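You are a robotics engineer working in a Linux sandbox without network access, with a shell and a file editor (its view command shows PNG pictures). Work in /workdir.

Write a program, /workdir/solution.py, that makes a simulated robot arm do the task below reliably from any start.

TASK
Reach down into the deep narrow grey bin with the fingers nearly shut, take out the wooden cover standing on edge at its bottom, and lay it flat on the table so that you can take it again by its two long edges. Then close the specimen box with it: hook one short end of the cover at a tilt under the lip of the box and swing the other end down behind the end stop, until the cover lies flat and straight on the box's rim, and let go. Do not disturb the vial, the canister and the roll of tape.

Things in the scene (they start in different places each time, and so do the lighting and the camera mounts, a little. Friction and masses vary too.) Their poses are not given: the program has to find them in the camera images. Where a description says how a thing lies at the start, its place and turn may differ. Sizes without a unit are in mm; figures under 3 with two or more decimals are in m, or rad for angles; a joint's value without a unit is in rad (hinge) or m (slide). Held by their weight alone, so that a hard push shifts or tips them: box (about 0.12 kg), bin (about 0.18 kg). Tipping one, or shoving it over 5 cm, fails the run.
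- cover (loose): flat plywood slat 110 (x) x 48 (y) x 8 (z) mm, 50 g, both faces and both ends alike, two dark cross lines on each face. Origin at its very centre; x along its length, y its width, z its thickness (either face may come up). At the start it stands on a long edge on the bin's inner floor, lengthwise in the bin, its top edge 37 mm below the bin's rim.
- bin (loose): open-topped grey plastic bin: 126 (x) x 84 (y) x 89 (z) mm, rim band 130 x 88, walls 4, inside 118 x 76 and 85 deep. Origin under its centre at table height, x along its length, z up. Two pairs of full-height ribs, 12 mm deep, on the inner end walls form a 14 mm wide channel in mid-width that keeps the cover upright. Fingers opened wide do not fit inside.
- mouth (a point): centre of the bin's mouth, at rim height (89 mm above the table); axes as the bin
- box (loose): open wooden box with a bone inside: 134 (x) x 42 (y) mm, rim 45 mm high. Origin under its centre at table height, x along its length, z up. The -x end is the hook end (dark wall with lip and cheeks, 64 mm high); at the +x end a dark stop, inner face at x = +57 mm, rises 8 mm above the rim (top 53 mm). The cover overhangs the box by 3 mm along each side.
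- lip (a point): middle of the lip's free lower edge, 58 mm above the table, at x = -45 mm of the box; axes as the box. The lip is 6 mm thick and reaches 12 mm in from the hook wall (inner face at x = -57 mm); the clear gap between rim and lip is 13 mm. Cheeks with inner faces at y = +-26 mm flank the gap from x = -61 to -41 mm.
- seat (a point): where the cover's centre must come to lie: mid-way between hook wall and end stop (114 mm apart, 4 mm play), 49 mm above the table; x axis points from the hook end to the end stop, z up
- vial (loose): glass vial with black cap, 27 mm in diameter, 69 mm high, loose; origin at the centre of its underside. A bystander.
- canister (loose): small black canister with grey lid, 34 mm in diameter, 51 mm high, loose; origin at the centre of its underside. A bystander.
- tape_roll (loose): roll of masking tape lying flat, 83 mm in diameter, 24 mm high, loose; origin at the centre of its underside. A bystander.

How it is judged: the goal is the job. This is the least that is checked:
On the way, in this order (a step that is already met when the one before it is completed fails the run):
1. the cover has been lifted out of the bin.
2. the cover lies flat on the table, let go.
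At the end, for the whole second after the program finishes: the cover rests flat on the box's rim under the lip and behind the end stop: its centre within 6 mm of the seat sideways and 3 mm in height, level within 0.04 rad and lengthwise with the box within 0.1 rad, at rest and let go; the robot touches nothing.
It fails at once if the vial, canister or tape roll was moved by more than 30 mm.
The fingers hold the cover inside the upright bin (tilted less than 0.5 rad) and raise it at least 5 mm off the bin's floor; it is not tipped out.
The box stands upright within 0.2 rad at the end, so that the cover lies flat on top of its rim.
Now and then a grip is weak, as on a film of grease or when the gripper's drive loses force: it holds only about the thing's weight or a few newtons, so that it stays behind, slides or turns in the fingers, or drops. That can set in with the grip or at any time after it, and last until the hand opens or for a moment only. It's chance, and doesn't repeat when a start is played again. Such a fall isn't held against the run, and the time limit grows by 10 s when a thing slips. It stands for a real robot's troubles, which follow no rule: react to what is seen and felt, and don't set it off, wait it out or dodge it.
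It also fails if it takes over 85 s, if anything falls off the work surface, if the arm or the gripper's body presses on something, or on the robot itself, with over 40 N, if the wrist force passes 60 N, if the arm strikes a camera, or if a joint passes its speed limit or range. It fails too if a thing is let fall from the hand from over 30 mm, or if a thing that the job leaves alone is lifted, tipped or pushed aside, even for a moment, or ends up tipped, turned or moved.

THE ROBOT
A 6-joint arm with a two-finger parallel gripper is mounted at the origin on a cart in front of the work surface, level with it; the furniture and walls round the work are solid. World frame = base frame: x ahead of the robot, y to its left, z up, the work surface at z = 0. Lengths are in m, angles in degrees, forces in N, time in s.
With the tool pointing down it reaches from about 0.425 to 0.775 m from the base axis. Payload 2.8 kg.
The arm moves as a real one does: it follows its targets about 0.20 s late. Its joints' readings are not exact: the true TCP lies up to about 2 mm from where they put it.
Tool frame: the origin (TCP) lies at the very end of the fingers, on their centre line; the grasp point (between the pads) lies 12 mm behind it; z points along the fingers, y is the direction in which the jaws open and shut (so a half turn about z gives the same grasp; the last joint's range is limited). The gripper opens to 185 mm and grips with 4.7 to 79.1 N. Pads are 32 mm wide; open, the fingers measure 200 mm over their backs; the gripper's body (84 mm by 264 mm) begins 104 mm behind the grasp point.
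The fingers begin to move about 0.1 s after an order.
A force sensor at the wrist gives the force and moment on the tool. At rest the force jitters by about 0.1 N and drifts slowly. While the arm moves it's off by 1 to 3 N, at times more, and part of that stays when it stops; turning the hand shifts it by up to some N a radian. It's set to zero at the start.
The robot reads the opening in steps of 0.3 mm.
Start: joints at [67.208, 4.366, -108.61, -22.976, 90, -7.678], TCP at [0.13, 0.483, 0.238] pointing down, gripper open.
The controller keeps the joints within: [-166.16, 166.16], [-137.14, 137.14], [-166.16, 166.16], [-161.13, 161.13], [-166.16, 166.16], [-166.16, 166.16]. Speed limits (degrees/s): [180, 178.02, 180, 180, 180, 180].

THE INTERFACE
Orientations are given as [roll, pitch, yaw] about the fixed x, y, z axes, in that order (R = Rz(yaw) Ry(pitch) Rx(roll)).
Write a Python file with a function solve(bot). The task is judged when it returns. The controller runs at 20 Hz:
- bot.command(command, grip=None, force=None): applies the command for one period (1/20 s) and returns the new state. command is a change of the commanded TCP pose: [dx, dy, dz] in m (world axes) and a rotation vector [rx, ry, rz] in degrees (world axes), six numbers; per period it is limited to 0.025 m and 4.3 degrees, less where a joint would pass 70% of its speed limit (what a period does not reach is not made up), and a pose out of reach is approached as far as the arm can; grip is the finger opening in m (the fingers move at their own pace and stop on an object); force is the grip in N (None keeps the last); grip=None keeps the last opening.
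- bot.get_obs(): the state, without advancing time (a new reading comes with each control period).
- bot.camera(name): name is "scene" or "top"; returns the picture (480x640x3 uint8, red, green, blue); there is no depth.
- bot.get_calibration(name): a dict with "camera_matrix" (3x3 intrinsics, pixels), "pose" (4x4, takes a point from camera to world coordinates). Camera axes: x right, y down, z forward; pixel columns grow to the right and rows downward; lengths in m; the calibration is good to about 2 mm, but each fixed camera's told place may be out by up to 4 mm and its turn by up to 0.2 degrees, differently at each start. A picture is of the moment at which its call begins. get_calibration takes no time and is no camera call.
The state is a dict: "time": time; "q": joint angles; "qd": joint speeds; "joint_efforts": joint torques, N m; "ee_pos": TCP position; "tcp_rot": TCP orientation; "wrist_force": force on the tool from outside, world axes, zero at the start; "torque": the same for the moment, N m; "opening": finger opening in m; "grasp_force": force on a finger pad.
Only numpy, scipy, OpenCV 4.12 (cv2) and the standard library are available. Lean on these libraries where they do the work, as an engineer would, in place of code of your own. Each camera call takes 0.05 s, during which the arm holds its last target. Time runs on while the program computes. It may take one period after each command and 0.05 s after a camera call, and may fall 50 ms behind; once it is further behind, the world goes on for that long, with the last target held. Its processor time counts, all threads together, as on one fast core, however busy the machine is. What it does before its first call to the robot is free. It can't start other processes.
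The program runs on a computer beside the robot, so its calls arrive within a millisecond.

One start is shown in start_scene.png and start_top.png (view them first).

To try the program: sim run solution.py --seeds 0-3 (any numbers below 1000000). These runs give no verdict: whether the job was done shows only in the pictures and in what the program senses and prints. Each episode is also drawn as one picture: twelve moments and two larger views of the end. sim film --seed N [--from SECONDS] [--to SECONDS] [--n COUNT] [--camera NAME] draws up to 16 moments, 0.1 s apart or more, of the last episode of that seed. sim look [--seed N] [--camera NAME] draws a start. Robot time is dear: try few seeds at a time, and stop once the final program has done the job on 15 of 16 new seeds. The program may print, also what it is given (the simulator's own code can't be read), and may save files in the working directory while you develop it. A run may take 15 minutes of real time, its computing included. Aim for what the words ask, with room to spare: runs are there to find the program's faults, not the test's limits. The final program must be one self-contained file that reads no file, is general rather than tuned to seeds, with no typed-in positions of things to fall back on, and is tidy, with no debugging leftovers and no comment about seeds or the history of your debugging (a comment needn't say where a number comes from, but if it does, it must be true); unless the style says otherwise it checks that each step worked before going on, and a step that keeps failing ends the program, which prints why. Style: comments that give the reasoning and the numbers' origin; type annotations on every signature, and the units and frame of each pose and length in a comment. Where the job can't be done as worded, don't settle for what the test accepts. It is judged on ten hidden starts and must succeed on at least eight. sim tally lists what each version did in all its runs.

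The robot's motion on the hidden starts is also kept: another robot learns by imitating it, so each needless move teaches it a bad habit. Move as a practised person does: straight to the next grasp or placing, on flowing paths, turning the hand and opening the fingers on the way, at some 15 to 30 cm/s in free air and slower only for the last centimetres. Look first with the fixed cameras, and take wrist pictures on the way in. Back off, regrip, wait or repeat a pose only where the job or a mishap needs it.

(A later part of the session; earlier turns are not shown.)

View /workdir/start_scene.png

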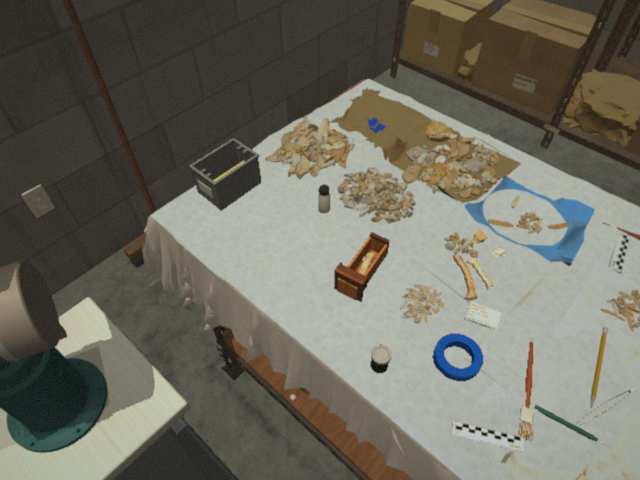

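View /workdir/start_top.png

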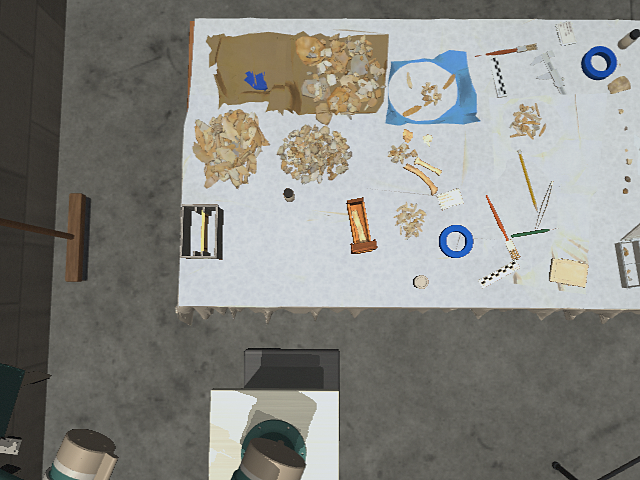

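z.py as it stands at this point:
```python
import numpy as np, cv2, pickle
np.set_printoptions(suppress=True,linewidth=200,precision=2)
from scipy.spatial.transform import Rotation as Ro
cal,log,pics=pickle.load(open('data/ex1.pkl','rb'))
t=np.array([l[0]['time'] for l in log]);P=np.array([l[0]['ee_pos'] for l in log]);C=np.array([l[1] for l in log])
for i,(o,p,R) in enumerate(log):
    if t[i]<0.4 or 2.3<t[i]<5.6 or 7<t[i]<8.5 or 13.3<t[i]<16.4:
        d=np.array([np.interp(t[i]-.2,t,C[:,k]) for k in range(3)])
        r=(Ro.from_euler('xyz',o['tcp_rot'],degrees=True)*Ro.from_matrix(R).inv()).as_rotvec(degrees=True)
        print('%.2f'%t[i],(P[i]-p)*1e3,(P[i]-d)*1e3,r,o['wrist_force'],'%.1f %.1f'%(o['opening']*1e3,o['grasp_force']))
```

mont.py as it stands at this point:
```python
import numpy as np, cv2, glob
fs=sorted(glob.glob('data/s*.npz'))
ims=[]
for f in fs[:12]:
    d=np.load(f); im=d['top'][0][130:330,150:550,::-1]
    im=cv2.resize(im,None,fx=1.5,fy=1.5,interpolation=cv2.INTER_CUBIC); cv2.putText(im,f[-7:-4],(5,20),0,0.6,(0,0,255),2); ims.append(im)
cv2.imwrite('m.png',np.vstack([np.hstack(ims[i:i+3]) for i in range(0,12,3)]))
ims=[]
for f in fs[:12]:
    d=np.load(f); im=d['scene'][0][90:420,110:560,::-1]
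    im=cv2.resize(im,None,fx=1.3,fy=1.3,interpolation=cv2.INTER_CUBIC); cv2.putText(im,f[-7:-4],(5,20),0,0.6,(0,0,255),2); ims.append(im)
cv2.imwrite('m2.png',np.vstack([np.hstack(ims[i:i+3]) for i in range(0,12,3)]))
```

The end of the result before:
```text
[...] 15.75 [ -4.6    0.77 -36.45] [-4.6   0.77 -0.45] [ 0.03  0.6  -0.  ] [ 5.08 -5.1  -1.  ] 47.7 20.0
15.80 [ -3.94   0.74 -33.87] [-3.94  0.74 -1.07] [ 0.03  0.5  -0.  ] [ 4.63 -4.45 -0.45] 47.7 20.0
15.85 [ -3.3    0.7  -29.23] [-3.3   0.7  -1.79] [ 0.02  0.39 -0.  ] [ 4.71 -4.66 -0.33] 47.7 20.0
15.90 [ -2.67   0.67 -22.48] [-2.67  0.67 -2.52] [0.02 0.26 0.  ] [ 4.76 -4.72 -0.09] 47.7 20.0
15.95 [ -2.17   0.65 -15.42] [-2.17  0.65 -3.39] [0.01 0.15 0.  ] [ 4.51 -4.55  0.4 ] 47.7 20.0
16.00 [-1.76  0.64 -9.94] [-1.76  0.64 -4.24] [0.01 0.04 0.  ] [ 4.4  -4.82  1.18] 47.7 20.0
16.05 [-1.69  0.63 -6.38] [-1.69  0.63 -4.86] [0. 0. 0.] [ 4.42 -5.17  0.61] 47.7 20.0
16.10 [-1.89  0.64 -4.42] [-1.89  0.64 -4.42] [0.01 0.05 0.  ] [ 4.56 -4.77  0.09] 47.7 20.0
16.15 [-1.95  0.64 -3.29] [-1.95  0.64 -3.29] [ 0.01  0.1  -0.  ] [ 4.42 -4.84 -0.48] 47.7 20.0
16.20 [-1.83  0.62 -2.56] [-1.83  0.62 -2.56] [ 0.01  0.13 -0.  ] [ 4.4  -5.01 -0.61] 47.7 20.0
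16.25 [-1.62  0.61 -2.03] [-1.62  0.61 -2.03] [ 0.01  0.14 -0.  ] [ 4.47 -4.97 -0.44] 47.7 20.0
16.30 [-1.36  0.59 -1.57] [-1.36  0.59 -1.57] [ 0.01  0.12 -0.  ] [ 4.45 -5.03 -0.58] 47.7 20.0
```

```bash
cd /workdir; cat > z.py <<'E'
import numpy as np, cv2, pickle
np.set_printoptions(suppress=True,linewidth=200,precision=3)
cal,log,pics=pickle.load(open('data/ex1.pkl','rb'))
t=np.array([l[0]['time'] for l in log]);P=np.array([l[0]['ee_pos'] for l in log]);C=np.array([l[1] for l in log])
n=57
A=np.stack([P[4:n-1,1],C[4:n-1,1],C[3:n-2,1],C[2:n-3,1],C[1:n-4,1]],1); print(np.linalg.lstsq(A[:,[0,2,3]],P[5:n,1],rcond=None)[0])
for a in (.5,.55,.6,.65):
  for w in (0,.25,.5,.75,1):
    y=P[0].copy();e=[]
    for i in range(3,n):
        y=a*y+(1-a)*((1-w)*C[i-2]+w*C[i-3]); e.append(P[i]-y)
    print(a,w,np.abs(e).max(0)*1e3)
def crop(s,cam,cx,cy,r=36,k=8):
    d=np.load('data/s%03d.npz'%s); im=d[cam].mean(0)[cy-r:cy+r,cx-r:cx+r,::-1]
    im=(255*(im/255)**.7).astype('u1')
    return cv2.resize(im,None,fx=k,fy=k,interpolation=cv2.INTER_CUBIC)
a=[crop(2,'top',338,239),crop(8,'top',331,232),crop(4,'top',365,266)]
b=[crop(2,'scene',322,280),crop(4,'scene',328,333),crop(9,'scene',314,258)]
cv2.imwrite('m.png',np.vstack([np.hstack(a),np.hstack(b)]))
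E
python3 z.py
```

View /workdir/m.png

```text
[0.651 0.305 0.044]
0.5 0 [10.885 20.364  6.557]
0.5 0.25 [ 8.183 15.401  5.752]
0.5 0.5 [ 5.773 10.506  4.947]
0.5 0.75 [3.618 5.804 4.142]
0.5 1 [5.646 3.027 3.338]
0.55 0 [ 8.39  15.88   5.845]
0.55 0.25 [ 5.891 10.943  5.041]
0.55 0.5 [3.681 6.138 4.237]
0.55 0.75 [5.288 2.183 3.432]
0.55 1 [8.322 6.523 2.628]
0.6 0 [ 5.472 10.303  4.959]
0.6 0.25 [3.225 5.437 4.156]
0.6 0.5 [5.588 2.138 3.353]
0.6 0.75 [8.617 6.65  2.55 ]
0.6 1 [11.646 11.459  1.747]
0.65 0 [3.796 3.195 3.828]
0.65 0.25 [6.817 3.468 3.027]
0.65 0.5 [9.838 8.214 2.226]
0.65 0.75 [12.858 13.141  1.842]
0.65 1 [15.879 18.195  2.626]
```

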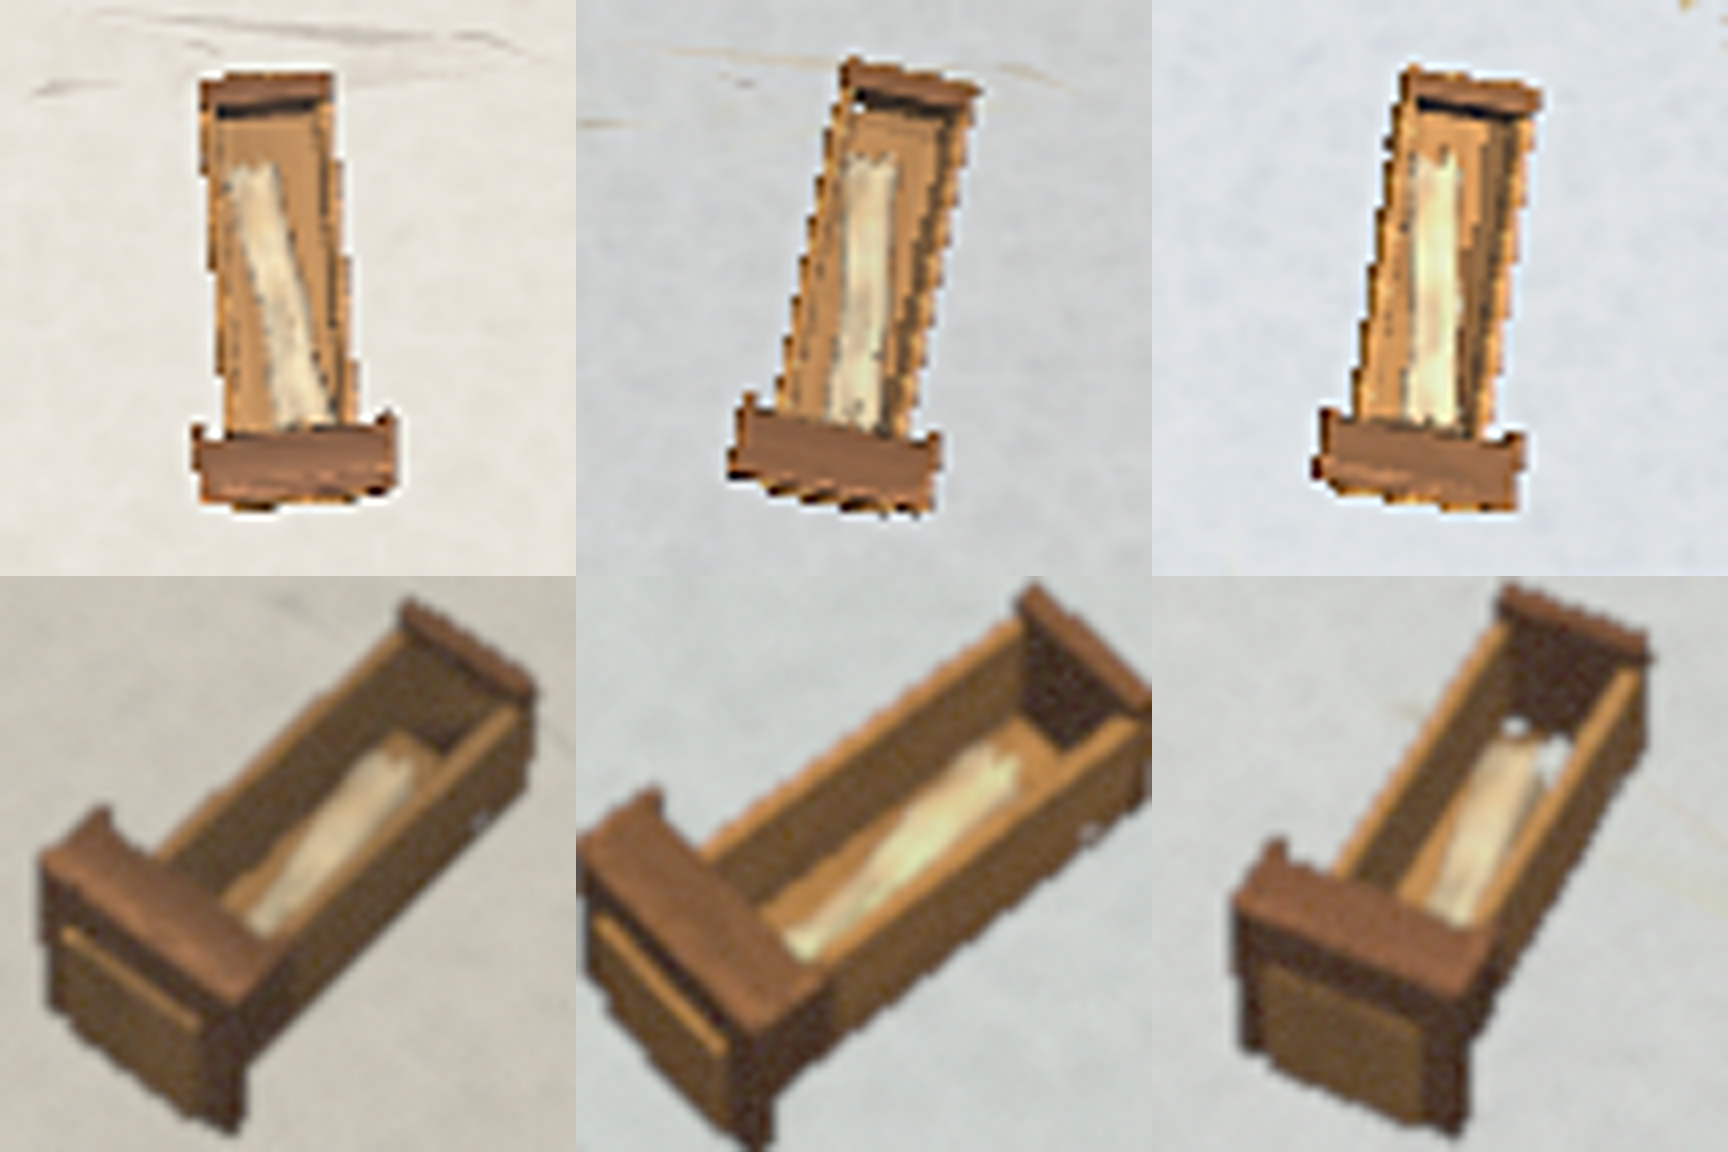

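```bash
cd /workdir; cat > vis.py <<'E'
from __future__ import annotations

from dataclasses import dataclass, field
from itertools import product
from typing import Any, Callable, Optional, Sequence

import cv2
import numpy as np
from scipy.interpolate import CubicSpline
from scipy.ndimage import uniform_filter1d
from scipy.optimize import least_squares
from scipy.spatial.transform import Rotation, Slerp

Array = np.ndarray
MM = 1e-3
DEG = np.pi / 180
cv2.setNumThreads(1)  # the processor time of all threads is charged to the robot's clock


class Failure(Exception):
    """The job cannot go on; the message says why."""


def pose(x: float = 0, y: float = 0, z: float = 0, roll: float = 0, pitch: float = 0, yaw: float = 0) -> Array:
    """A 4x4 pose from a shift (m) and fixed-axis angles (rad), both in the parent frame."""
    result = np.eye(4)
    result[:3, :3] = Rotation.from_euler("xyz", [roll, pitch, yaw]).as_matrix()
    result[:3, 3] = x, y, z
    return result


def apply(frame: Array, points: Array) -> Array:
    """Points (m) given in `frame`, expressed in its parent frame."""
    return points @ frame[:3, :3].T + frame[:3, 3]


def heading(frame: Array) -> float:
    """Direction (rad) of a frame's x axis about its parent's z axis."""
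    return float(np.arctan2(frame[1, 0], frame[0, 0]))


class Shape:
    """A rigid thing made of blocks, each (x0, x1, y0, y1, z0, z1) in mm in the thing's own frame."""

    def __init__(self, blocks: Sequence[Sequence[float]], tint: float = 0) -> None:
        self.blocks = np.array(blocks, float).reshape(-1, 3, 2) * MM  # m, own frame
        self.tint = tint  # the material's blue/red ratio, relative to the cloth's
        points, tangents, outward = [], [], []
        for block, axis, (i, j) in product(self.blocks, range(3), product((0, 1), repeat=2)):
            a, b = (axis + 1) % 3, (axis + 2) % 3
            # One sample every 3 mm (just over a pixel), clear of the corners, which the blur rounds.
            first, last = block[axis] + [2 * MM, -2 * MM]
            for along in np.linspace(first, last, int((last - first) / (3 * MM)) + 1) if last >= first else ():
                point, out = np.zeros(3), np.zeros(3)
                point[[axis, a, b]] = along, block[a, i], block[b, j]
                out[[a, b]] = 2 * i - 1, 2 * j - 1
                points.append(point), tangents.append(np.eye(3)[axis]), outward.append(out)
        self.points, self.tangents, self.outward = map(np.array, (points, tangents, outward))

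    def hit(self, frame: Array, eye: Array, targets: Array) -> Array:
        """Where each ray from `eye` through `targets` (m, world) first meets the shape at `frame`:
        1 is at the target, inf is a miss."""
        inverse = np.linalg.inv(frame)
        start = apply(inverse, eye)
        rays = apply(inverse, targets) - start
        slabs = (self.blocks - start[:, None]) / (rays[:, None, :, None] + 1e-12)
        enter = np.minimum(slabs[..., 0], slabs[..., 1]).max(axis=2)
        leave = np.maximum(slabs[..., 0], slabs[..., 1]).min(axis=2)
        return np.where(enter < leave, enter, np.inf).min(axis=1)


def box_shape(hx=-65,hy=29,sx=65,sy=22,cz=45,bx=67,by=21):
    return Shape([(-bx, bx, -by, by, 0, 45), (hx, -57, -hy, hy, 0, 64), (-57, -45, -hy, hy, 58, 64),
             (-61, -41, 26, hy, cz, 64), (-61, -41, -hy, -26, cz, 64), (57, sx, -sy, sy, 45, 53)], tint=0.4)
BOX = box_shape()
BIN = Shape([(-63, 63, -42, 42, 0, 89), (-65, 65, -44, 44, 83, 89)])
COVER = Shape([(-55, 55, -24, 24, -4, 4)], tint=0.58)


class Camera:
    """A fixed camera, with an estimate of how far its told pose is out."""

    # Standard deviations of that error (m, rad; camera frame), from the stated 4 mm and 0.2 degrees.
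    SPREAD = np.array([2.3 * MM] * 3 + [0.12 * DEG] * 3)

    def __init__(self, name: str, calibration: dict) -> None:
        self.name = name
        self.matrix = np.array(calibration["camera_matrix"], float)
        self.eye = np.array(calibration["pose"], float)[:3, 3]  # m, world
        self.from_world = np.linalg.inv(calibration["pose"])
        self.error = np.zeros(6)  # in units of SPREAD
        self.white = np.ones(3, np.float32)  # the cloth's colour

    def project(self, points: Array) -> Array:
        """Pixels (column, row) of points (m, world)."""
        x, y, z, a, b, c = self.error * self.SPREAD
        correction = np.array([[1, -c, b, x], [c, 1, -a, y], [-b, a, 1, z]])
        image = apply(self.matrix @ correction @ self.from_world, points)
        return image[..., :2] / image[..., 2:]

    def balance(self, picture: Array) -> Array:
        """The picture scaled so that the cloth is (1, 1, 1), whatever the lighting."""
        return picture.astype(np.float32) / self.white


def sample(image: Array, pixels: Array) -> Array:
    """Interpolated image values at a 2-D array of (column, row) positions."""
    return cv2.remap(image, pixels.astype(np.float32), None, cv2.INTER_LINEAR, borderMode=cv2.BORDER_REPLICATE)


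@dataclass
class Outline:
    """Where a thing's outline was found in one picture."""

    camera: Camera
    points: Array  # m, the thing's frame
    normals: Array  # unit vectors in the picture, pointing out of the thing
    found: Array  # pixels along the normals
    expected: int  # how many points should have been in view

    def misfit(self, frame: Array) -> Array:
        """Pixels by which the outline of the thing at `frame` (world) lies outside the found one."""
        return (self.camera.project(apply(frame, self.points)) * self.normals).sum(axis=1) - self.found


@dataclass
class Thing:
    """A shape, a guess at its pose, how far that may be out, and what the cameras saw of it."""

    shape: Shape
    guess: Array  # world
    spread: Array  # standard deviations in its own frame: x, y, z (m), roll, pitch, yaw (rad)
    shift: Array = field(default_factory=lambda: np.zeros(6))  # from the guess, in units of spread
    outlines: list = field(default_factory=list)

    @property
    def frame(self) -> Array:
        """The best estimate of the pose (world)."""
        shift = self.shift * self.spread
        step = np.eye(4)
        step[:3, :3], step[:3, 3] = cv2.Rodrigues(shift[3:])[0], shift[:3]
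        return self.guess @ step

    def support(self) -> float:
        """The share of the outline due to be in view that was found within 0.7 pixels."""
        agreeing = sum((np.abs(o.misfit(self.frame)) < 0.7).sum() for o in self.outlines)
        return agreeing / max(sum(o.expected for o in self.outlines), 20)


Placed = tuple  # (Shape, pose in the world)


def trace(thing: Thing, camera: Camera, image: Array, screens: Sequence[Placed], reach: float) -> Outline:
    """Look for the thing's outline within `reach` pixels of where it is expected, unless `screens` hide it."""
    shape, frame = thing.shape, thing.frame
    points = apply(frame, shape.points)
    rays = points - camera.eye
    side = np.cross(rays, shape.tangents @ frame[:3, :3].T)
    side *= np.sign((side * (shape.outward @ frame[:3, :3].T)).sum(axis=1))[:, None]
    side /= np.linalg.norm(side, axis=1, keepdims=True) + 1e-12
    # The drawn cloth billows about 4 mm above the table and swallows whatever is lower.
    keep = np.flatnonzero(points[:, 2] > 5 * MM)
    for offset in (0.2 * MM, 4 * MM):  # an outline has free space just beside it and two pixels out
        keep = keep[np.isinf(shape.hit(frame, camera.eye, points[keep] + offset * side[keep]))]
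    for (screen, where), offset in product(screens, (-4 * MM, 4 * MM)):
        keep = keep[screen.hit(where, camera.eye, points[keep] + offset * side[keep]) > 1]
    if not len(keep):
        return Outline(camera, np.zeros((0, 3)), np.zeros((0, 2)), np.zeros(0), 0)
    pixels = camera.project(points[keep])
    along = camera.project(points[keep] + MM * shape.tangents[keep] @ frame[:3, :3].T) - pixels
    normals = along[:, ::-1] * [1, -1] / np.linalg.norm(along, axis=1, keepdims=True)
    normals *= np.sign(((camera.project(points[keep] + MM * side[keep]) - pixels) * normals).sum(axis=1))[:, None]

    steps = np.arange(-reach - 2, reach + 2.01, 0.25)  # pixels
    colours = sample(image, pixels[:, None] + steps[:, None] * normals[:, None])
    # Blue minus tint * red is zero on the material in light and shade alike, so only its outline makes a step.
    signal = uniform_filter1d(colours[..., 2] - shape.tint * colours[..., 0], 4, axis=1, origin=0)
    signal = (signal + np.roll(signal, -1, axis=1)) / 2
    rise = signal[:, 8:] - signal[:, :-8]  # over two pixels
    steps = steps[4:-4]
    score = rise * np.exp(-0.5 * (steps / reach) ** 2)
    score[:, 1:-1] *= (rise[:, 1:-1] >= rise[:, 2:]) & (rise[:, 1:-1] > rise[:, :-2])
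    best = score[:, 4:-4].argmax(axis=1) + 4
    rows = np.arange(len(keep))
    before, peak, after = (rise[rows, best + k] for k in (-2, 0, 2))
    offset = steps[best] + 0.25 * (after - before) / np.maximum(2 * peak - before - after, 1e-6)
    good = (score[rows, best] > 0) & (peak > (0.07 if shape.tint > 0.5 else 0.2)) & (np.abs(offset - steps[best]) < 0.5)
    if shape.tint:
        inside = colours[rows, best - 1]  # 1.25 pixels in from the step
        good &= (inside[:, 2] < (shape.tint + 0.2) * inside[:, 0])
    found = (pixels * normals).sum(axis=1) + offset
    return Outline(camera, shape.points[keep][good], normals[good], found[good], len(keep))


def adjust(things: Sequence[Thing], cameras: Sequence[Camera] = ()) -> None:
    """Shift the things, and correct the given cameras, until they agree best with the outlines found."""
    slots = [(t.shift, np.flatnonzero(t.spread)) for t in things] + [(c.error, np.arange(6)) for c in cameras]
    cuts = np.cumsum([len(free) for _, free in slots])[:-1]

    def residuals(values: Array) -> Array:
        for (target, free), part in zip(slots, np.split(values, cuts)):
            target[free] = part
        frames = [t.frame for t in things]
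        misfit = np.concatenate([o.misfit(f) for t, f in zip(things, frames) for o in t.outlines])
        # Beyond half a pixel a misfit counts less and less. The unknowns are their own prior residuals.
        return np.concatenate([0.8 * np.arctan(misfit / 0.5) + 0.05 * misfit, values])

    start = np.concatenate([target[free] for target, free in slots])
    residuals(least_squares(residuals, start, ftol=1e-3, max_nfev=12).x)


def follow(thing: Thing, images: dict, screens: Sequence[Placed], reaches: Sequence[float]) -> Thing:
    """Draw the thing's pose onto its outline in the images, searching ever more narrowly (pixels)."""
    for reach in reaches:
        thing.outlines = [trace(thing, camera, image, screens, reach) for camera, image in images.items()]
        adjust([thing])
    return thing


GRID = 3 * MM  # cell size of the table maps
# The maps cover the arm's reach ahead of the robot, plus half a bin: x down the rows, y along the columns (m).
GRID_X, GRID_Y = np.arange(0.30, 0.86, GRID), np.arange(-0.55, 0.55, GRID)


def rectify(camera: Camera, image: Array, height: float) -> Array:
    """The image as a map of the level plane at `height` (m, world)."""
    x, y = np.meshgrid(GRID_X, GRID_Y, indexing="ij")
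    return sample(image, camera.project(np.stack([x, y, np.full_like(x, height)], axis=-1)))


def stencil(yaw: float, rectangles: Sequence[Sequence[float]]) -> Array:
    """A map patch that averages over rectangles (x0, x1, y0, y1 in mm, weight) turned by `yaw` (rad)."""
    x, y = np.mgrid[-32:33, -32:33] * GRID / MM
    u, v = x * np.cos(yaw) + y * np.sin(yaw), y * np.cos(yaw) - x * np.sin(yaw)
    patch = np.zeros(x.shape, np.float32)
    for x0, x1, y0, y1, weight in rectangles:
        inside = (u >= x0) & (u <= x1) & (v >= y0) & (v <= y1)
        patch += weight * inside / inside.sum()
    return patch


def best_match(layers: Sequence[tuple], yaws: Array) -> Array:
    """The pose on the table (world) at which the (map, rectangles) layers together score highest."""
    scores = np.array([sum(cv2.filter2D(layer.astype(np.float32), -1, stencil(yaw, rectangles))
                           for layer, rectangles in layers) for yaw in yaws])
    turn, row, column = np.unravel_index(scores.argmax(), scores.shape)
    return pose(GRID_X[row], GRID_Y[column], yaw=yaws[turn])


def is_plywood(image: Array) -> Array:
    red, green, blue = np.moveaxis(image, -1, 0)
    return (blue < 0.76 * red) & (green > 0.72 * red) & (red > 0.3)


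def spot_box(top: Camera, image: Array) -> Array:
    red, green, blue = np.moveaxis(rectify(top, image, 55 * MM), -1, 0)
    brown = (green < 0.7 * red) & (blue < 0.6 * red)
    parts = [(-65, -45, -29, 29, 2), (-45, 65, -21, 21, 1), (55, 65, -21, 21, 0.5), (-35, 70, 26, 36, -0.5), (-35, 70, -36, -26, -0.5)]
    return best_match([(brown, parts)], np.arange(-180, 180, 10) * DEG)


def spot_bin(top: Camera, image: Array) -> Array:
    rim = rectify(top, image, 89 * MM)
    grey = (rim.max(axis=-1) < 0.75) & (rim[..., 2] > 0.75 * rim[..., 0])
    walls = [(-65, 65, 35, 44, 1), (-65, 65, -44, -35, 1), (56, 65, -44, 44, 1), (-65, -56, -44, 44, 1),
             (68, 77, -44, 44, -0.5), (-77, -68, -44, 44, -0.5)]
    edge = is_plywood(rectify(top, image, 52 * MM))
    return best_match([(grey, walls), (edge, [(-50, 50, -4, 4, 2)])], np.arange(-90, 90, 7.5) * DEG)


def measure_white(camera: Camera, picture: Array) -> None:
    colours = rectify(camera, picture, 0).reshape(-1, 3)[::7].astype(np.float32)
    brightness = colours.min(axis=1)
    low, high = np.percentile(brightness, [60, 85])
    camera.white = np.median(colours[(brightness >= low) & (brightness <= high)], axis=0)

ON_TABLE = np.array([10 * MM, 10 * MM, 0, 0, 0, 10 * DEG])
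E
cat > tv.py <<'E'
from vis import *
import glob,time
np.set_printoptions(suppress=True,linewidth=200,precision=2)
def load(f):
    d=np.load(f); cams=[Camera(n,dict(camera_matrix=d[n+'_K'],pose=d[n+'_T'])) for n in('top','scene')]
    for c in cams: measure_white(c,d[c.name][0])
    return cams,{c:c.balance(d[c.name][0]) for c in cams}
def survey(cams,ims,B=BOX):
    top=cams[0]
    box=Thing(B,spot_box(top,ims[top]),ON_TABLE); bin=Thing(BIN,spot_bin(top,ims[top]),ON_TABLE)
    for t in(box,bin): follow(t,{top:ims[top]},[],(4,2))
    for reach in(5,2.5,1.5):
        for t,o in((box,bin),(bin,box)): t.outlines=[trace(t,c,ims[c],[(o.shape,o.frame)],reach) for c in cams]
        adjust([box,bin],cams)
    return box,bin
def draw(t,o,im,r=40,k=5):
    c=o.camera; u,v=c.project(t.frame[:3,3]+[0,0,.03*(t.shape is not COVER)]).round().astype(int)
    p=cv2.getRectSubPix(np.clip(im*200,0,255).astype('u1'),(2*r+1,2*r+1),(float(u),float(v)))[...,::-1]
    p=cv2.resize(p,None,fx=k,fy=k,interpolation=cv2.INTER_CUBIC)
    if len(o.points):
      px=c.project(apply(t.frame,o.points)); m=o.misfit(t.frame)
      for q,n,e in zip(px,o.normals,m):
        a=(q-[u-r,v-r]+.5)*k; b=a-n*e*k
        cv2.circle(p,tuple(b.astype(int).tolist()),1,(0,0,255),-1);cv2.circle(p,tuple(a.astype(int).tolist()),1,(0,255,0),-1)
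    return p
if __name__=='__main__':
  out=[]
  for f in sorted(glob.glob('data/s*.npz')):
    t0=time.process_time(); cams,ims=load(f); box,bin=survey(cams,ims); dt=time.process_time()-t0
    print(f,'%.2f'%dt,[(np.round(t.frame[:2,3]*1e3),round(heading(t.frame)/DEG,1),round(t.support(),2)) for t in(box,bin)],cams[0].error,cams[1].error)
    out.append(np.hstack([draw(t,o,ims[o.camera]) for t in(box,bin) for o in t.outlines]))
  cv2.imwrite('m.png',np.vstack([out[i] for i in(0,1,7,10)]))
E
python3 tv.py
```

View /workdir/m.png

```text
data/s000.npz 0.43 [(array([536., 119.]), -22.7, np.float64(0.7)), (array([ 533., -211.]), 8.7, np.float64(0.95))] [-0.26 -0.36  0.77  0.26  0.   -0.27] [-0.11  0.68 -0.03  0.28 -0.73  0.81]
data/s001.npz 0.51 [(array([ 465., -149.]), 20.7, np.float64(0.74)), (array([519., 192.]), -3.9, np.float64(0.55))] [-0.81  0.29  1.32 -0.78 -0.67  2.48] [ 0.92  0.21 -0.34 -0.56 -0.72 -2.03]
data/s002.npz 0.82 [(array([ 507., -155.]), 3.4, np.float64(0.69)), (array([509., 117.]), -23.0, np.float64(0.7))] [0.33 0.04 0.42 0.04 0.36 0.31] [-0.35  0.23  0.77 -0.14 -0.27 -0.43]
data/s003.npz 1.01 [(array([492., 151.]), -19.6, np.float64(0.86)), (array([ 483., -214.]), -21.4, np.float64(0.89))] [ 0.34 -0.28  0.69  0.33  0.75 -0.07] [-0.68  1.22  1.71 -0.26 -0.66  0.13]
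data/s004.npz 0.72 [(array([ 450., -229.]), -9.9, np.float64(0.85)), (array([450., 488.]), 0.0, np.float64(0.0))] [ 0.12  0.39  0.43 -0.45  0.07 -0.01] [ 0.2   0.39  1.04 -0.37  0.02  0.15]
data/s005.npz 0.45 [(array([549., 129.]), -19.9, np.float64(0.85)), (array([465., 481.]), -11.6, np.float64(0.05))] [ 0.08  0.03  0.9  -0.01  0.34 -0.04] [-0.05  0.14  0.45 -0.21  0.08  0.04]
data/s006.npz 0.45 [(array([519., 154.]), -6.2, np.float64(0.76)), (array([462., 477.]), -11.5, np.float64(0.04))] [ 0.51  0.17 -0.01 -0.36  0.69  0.11] [-0.2  -0.03  1.02 -0.   -0.01 -0.12]
data/s007.npz 0.43 [(array([461., 183.]), 13.2, np.float64(0.62)), (array([458., 486.]), -12.4, np.float64(0.06))] [-0.06  0.21  0.01 -0.37  0.01  0.15] [ 0.28 -0.18  0.29  0.26  0.31 -0.09]
data/s008.npz 0.43 [(array([ 519., -167.]), -13.5, np.float64(0.73)), (array([525., 186.]), 15.1, np.float64(0.58))] [ 0.07 -0.29  0.56  0.46  0.05 -0.22] [-0.35  0.8   0.45 -0.71 -0.04  0.07]
data/s009.npz 0.57 [(array([ 536., -131.]), 11.9, np.float64(0.77)), (array([499., 122.]), 20.2, np.float64(0.58))] [-0.1  -0.57  1.78  0.79 -0.16  0.33] [-0.44  0.4  -0.74 -0.03 -1.15  0.17]
data/s010.npz 0.66 [(array([ 599., -516.]), 26.3, np.float64(0.17)), (array([ 567., -215.]), 15.8, np.float64(0.88))] [ 0.19  0.07  0.38 -0.1  -0.28  0.23] [-0.1  -0.28 -0.42  0.03 -0.15 -0.04]
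data/s011.npz 0.60 [(array([535., 128.]), -22.3, np.float64(0.9)), (array([ 444., -169.]), -21.8, np.float64(0.99))] [ 0.15  0.58  1.   -0.47  0.66  0.42] [ 0.19  0.73  1.92 -0.46 -0.21 -0.29]
data/s012.npz 0.87 [(array([ 528., -187.]), -15.1, np.float64(0.78)), (array([499., 191.]), -17.8, np.float64(0.54))] [-0.53  0.    1.02 -0.18 -0.33  1.36] [ 0.41  0.71  0.01 -0.76 -0.41 -1.17]
data/s013.npz 0.83 [(array([ 493., -137.]), -11.0, np.float64(0.76)), (array([548., 185.]), -22.8, np.float64(0.56))] [-0.02 -0.1   0.85  0.27  0.15  1.02] [-0.11  0.34  0.08 -0.38 -0.81 -0.76]
```

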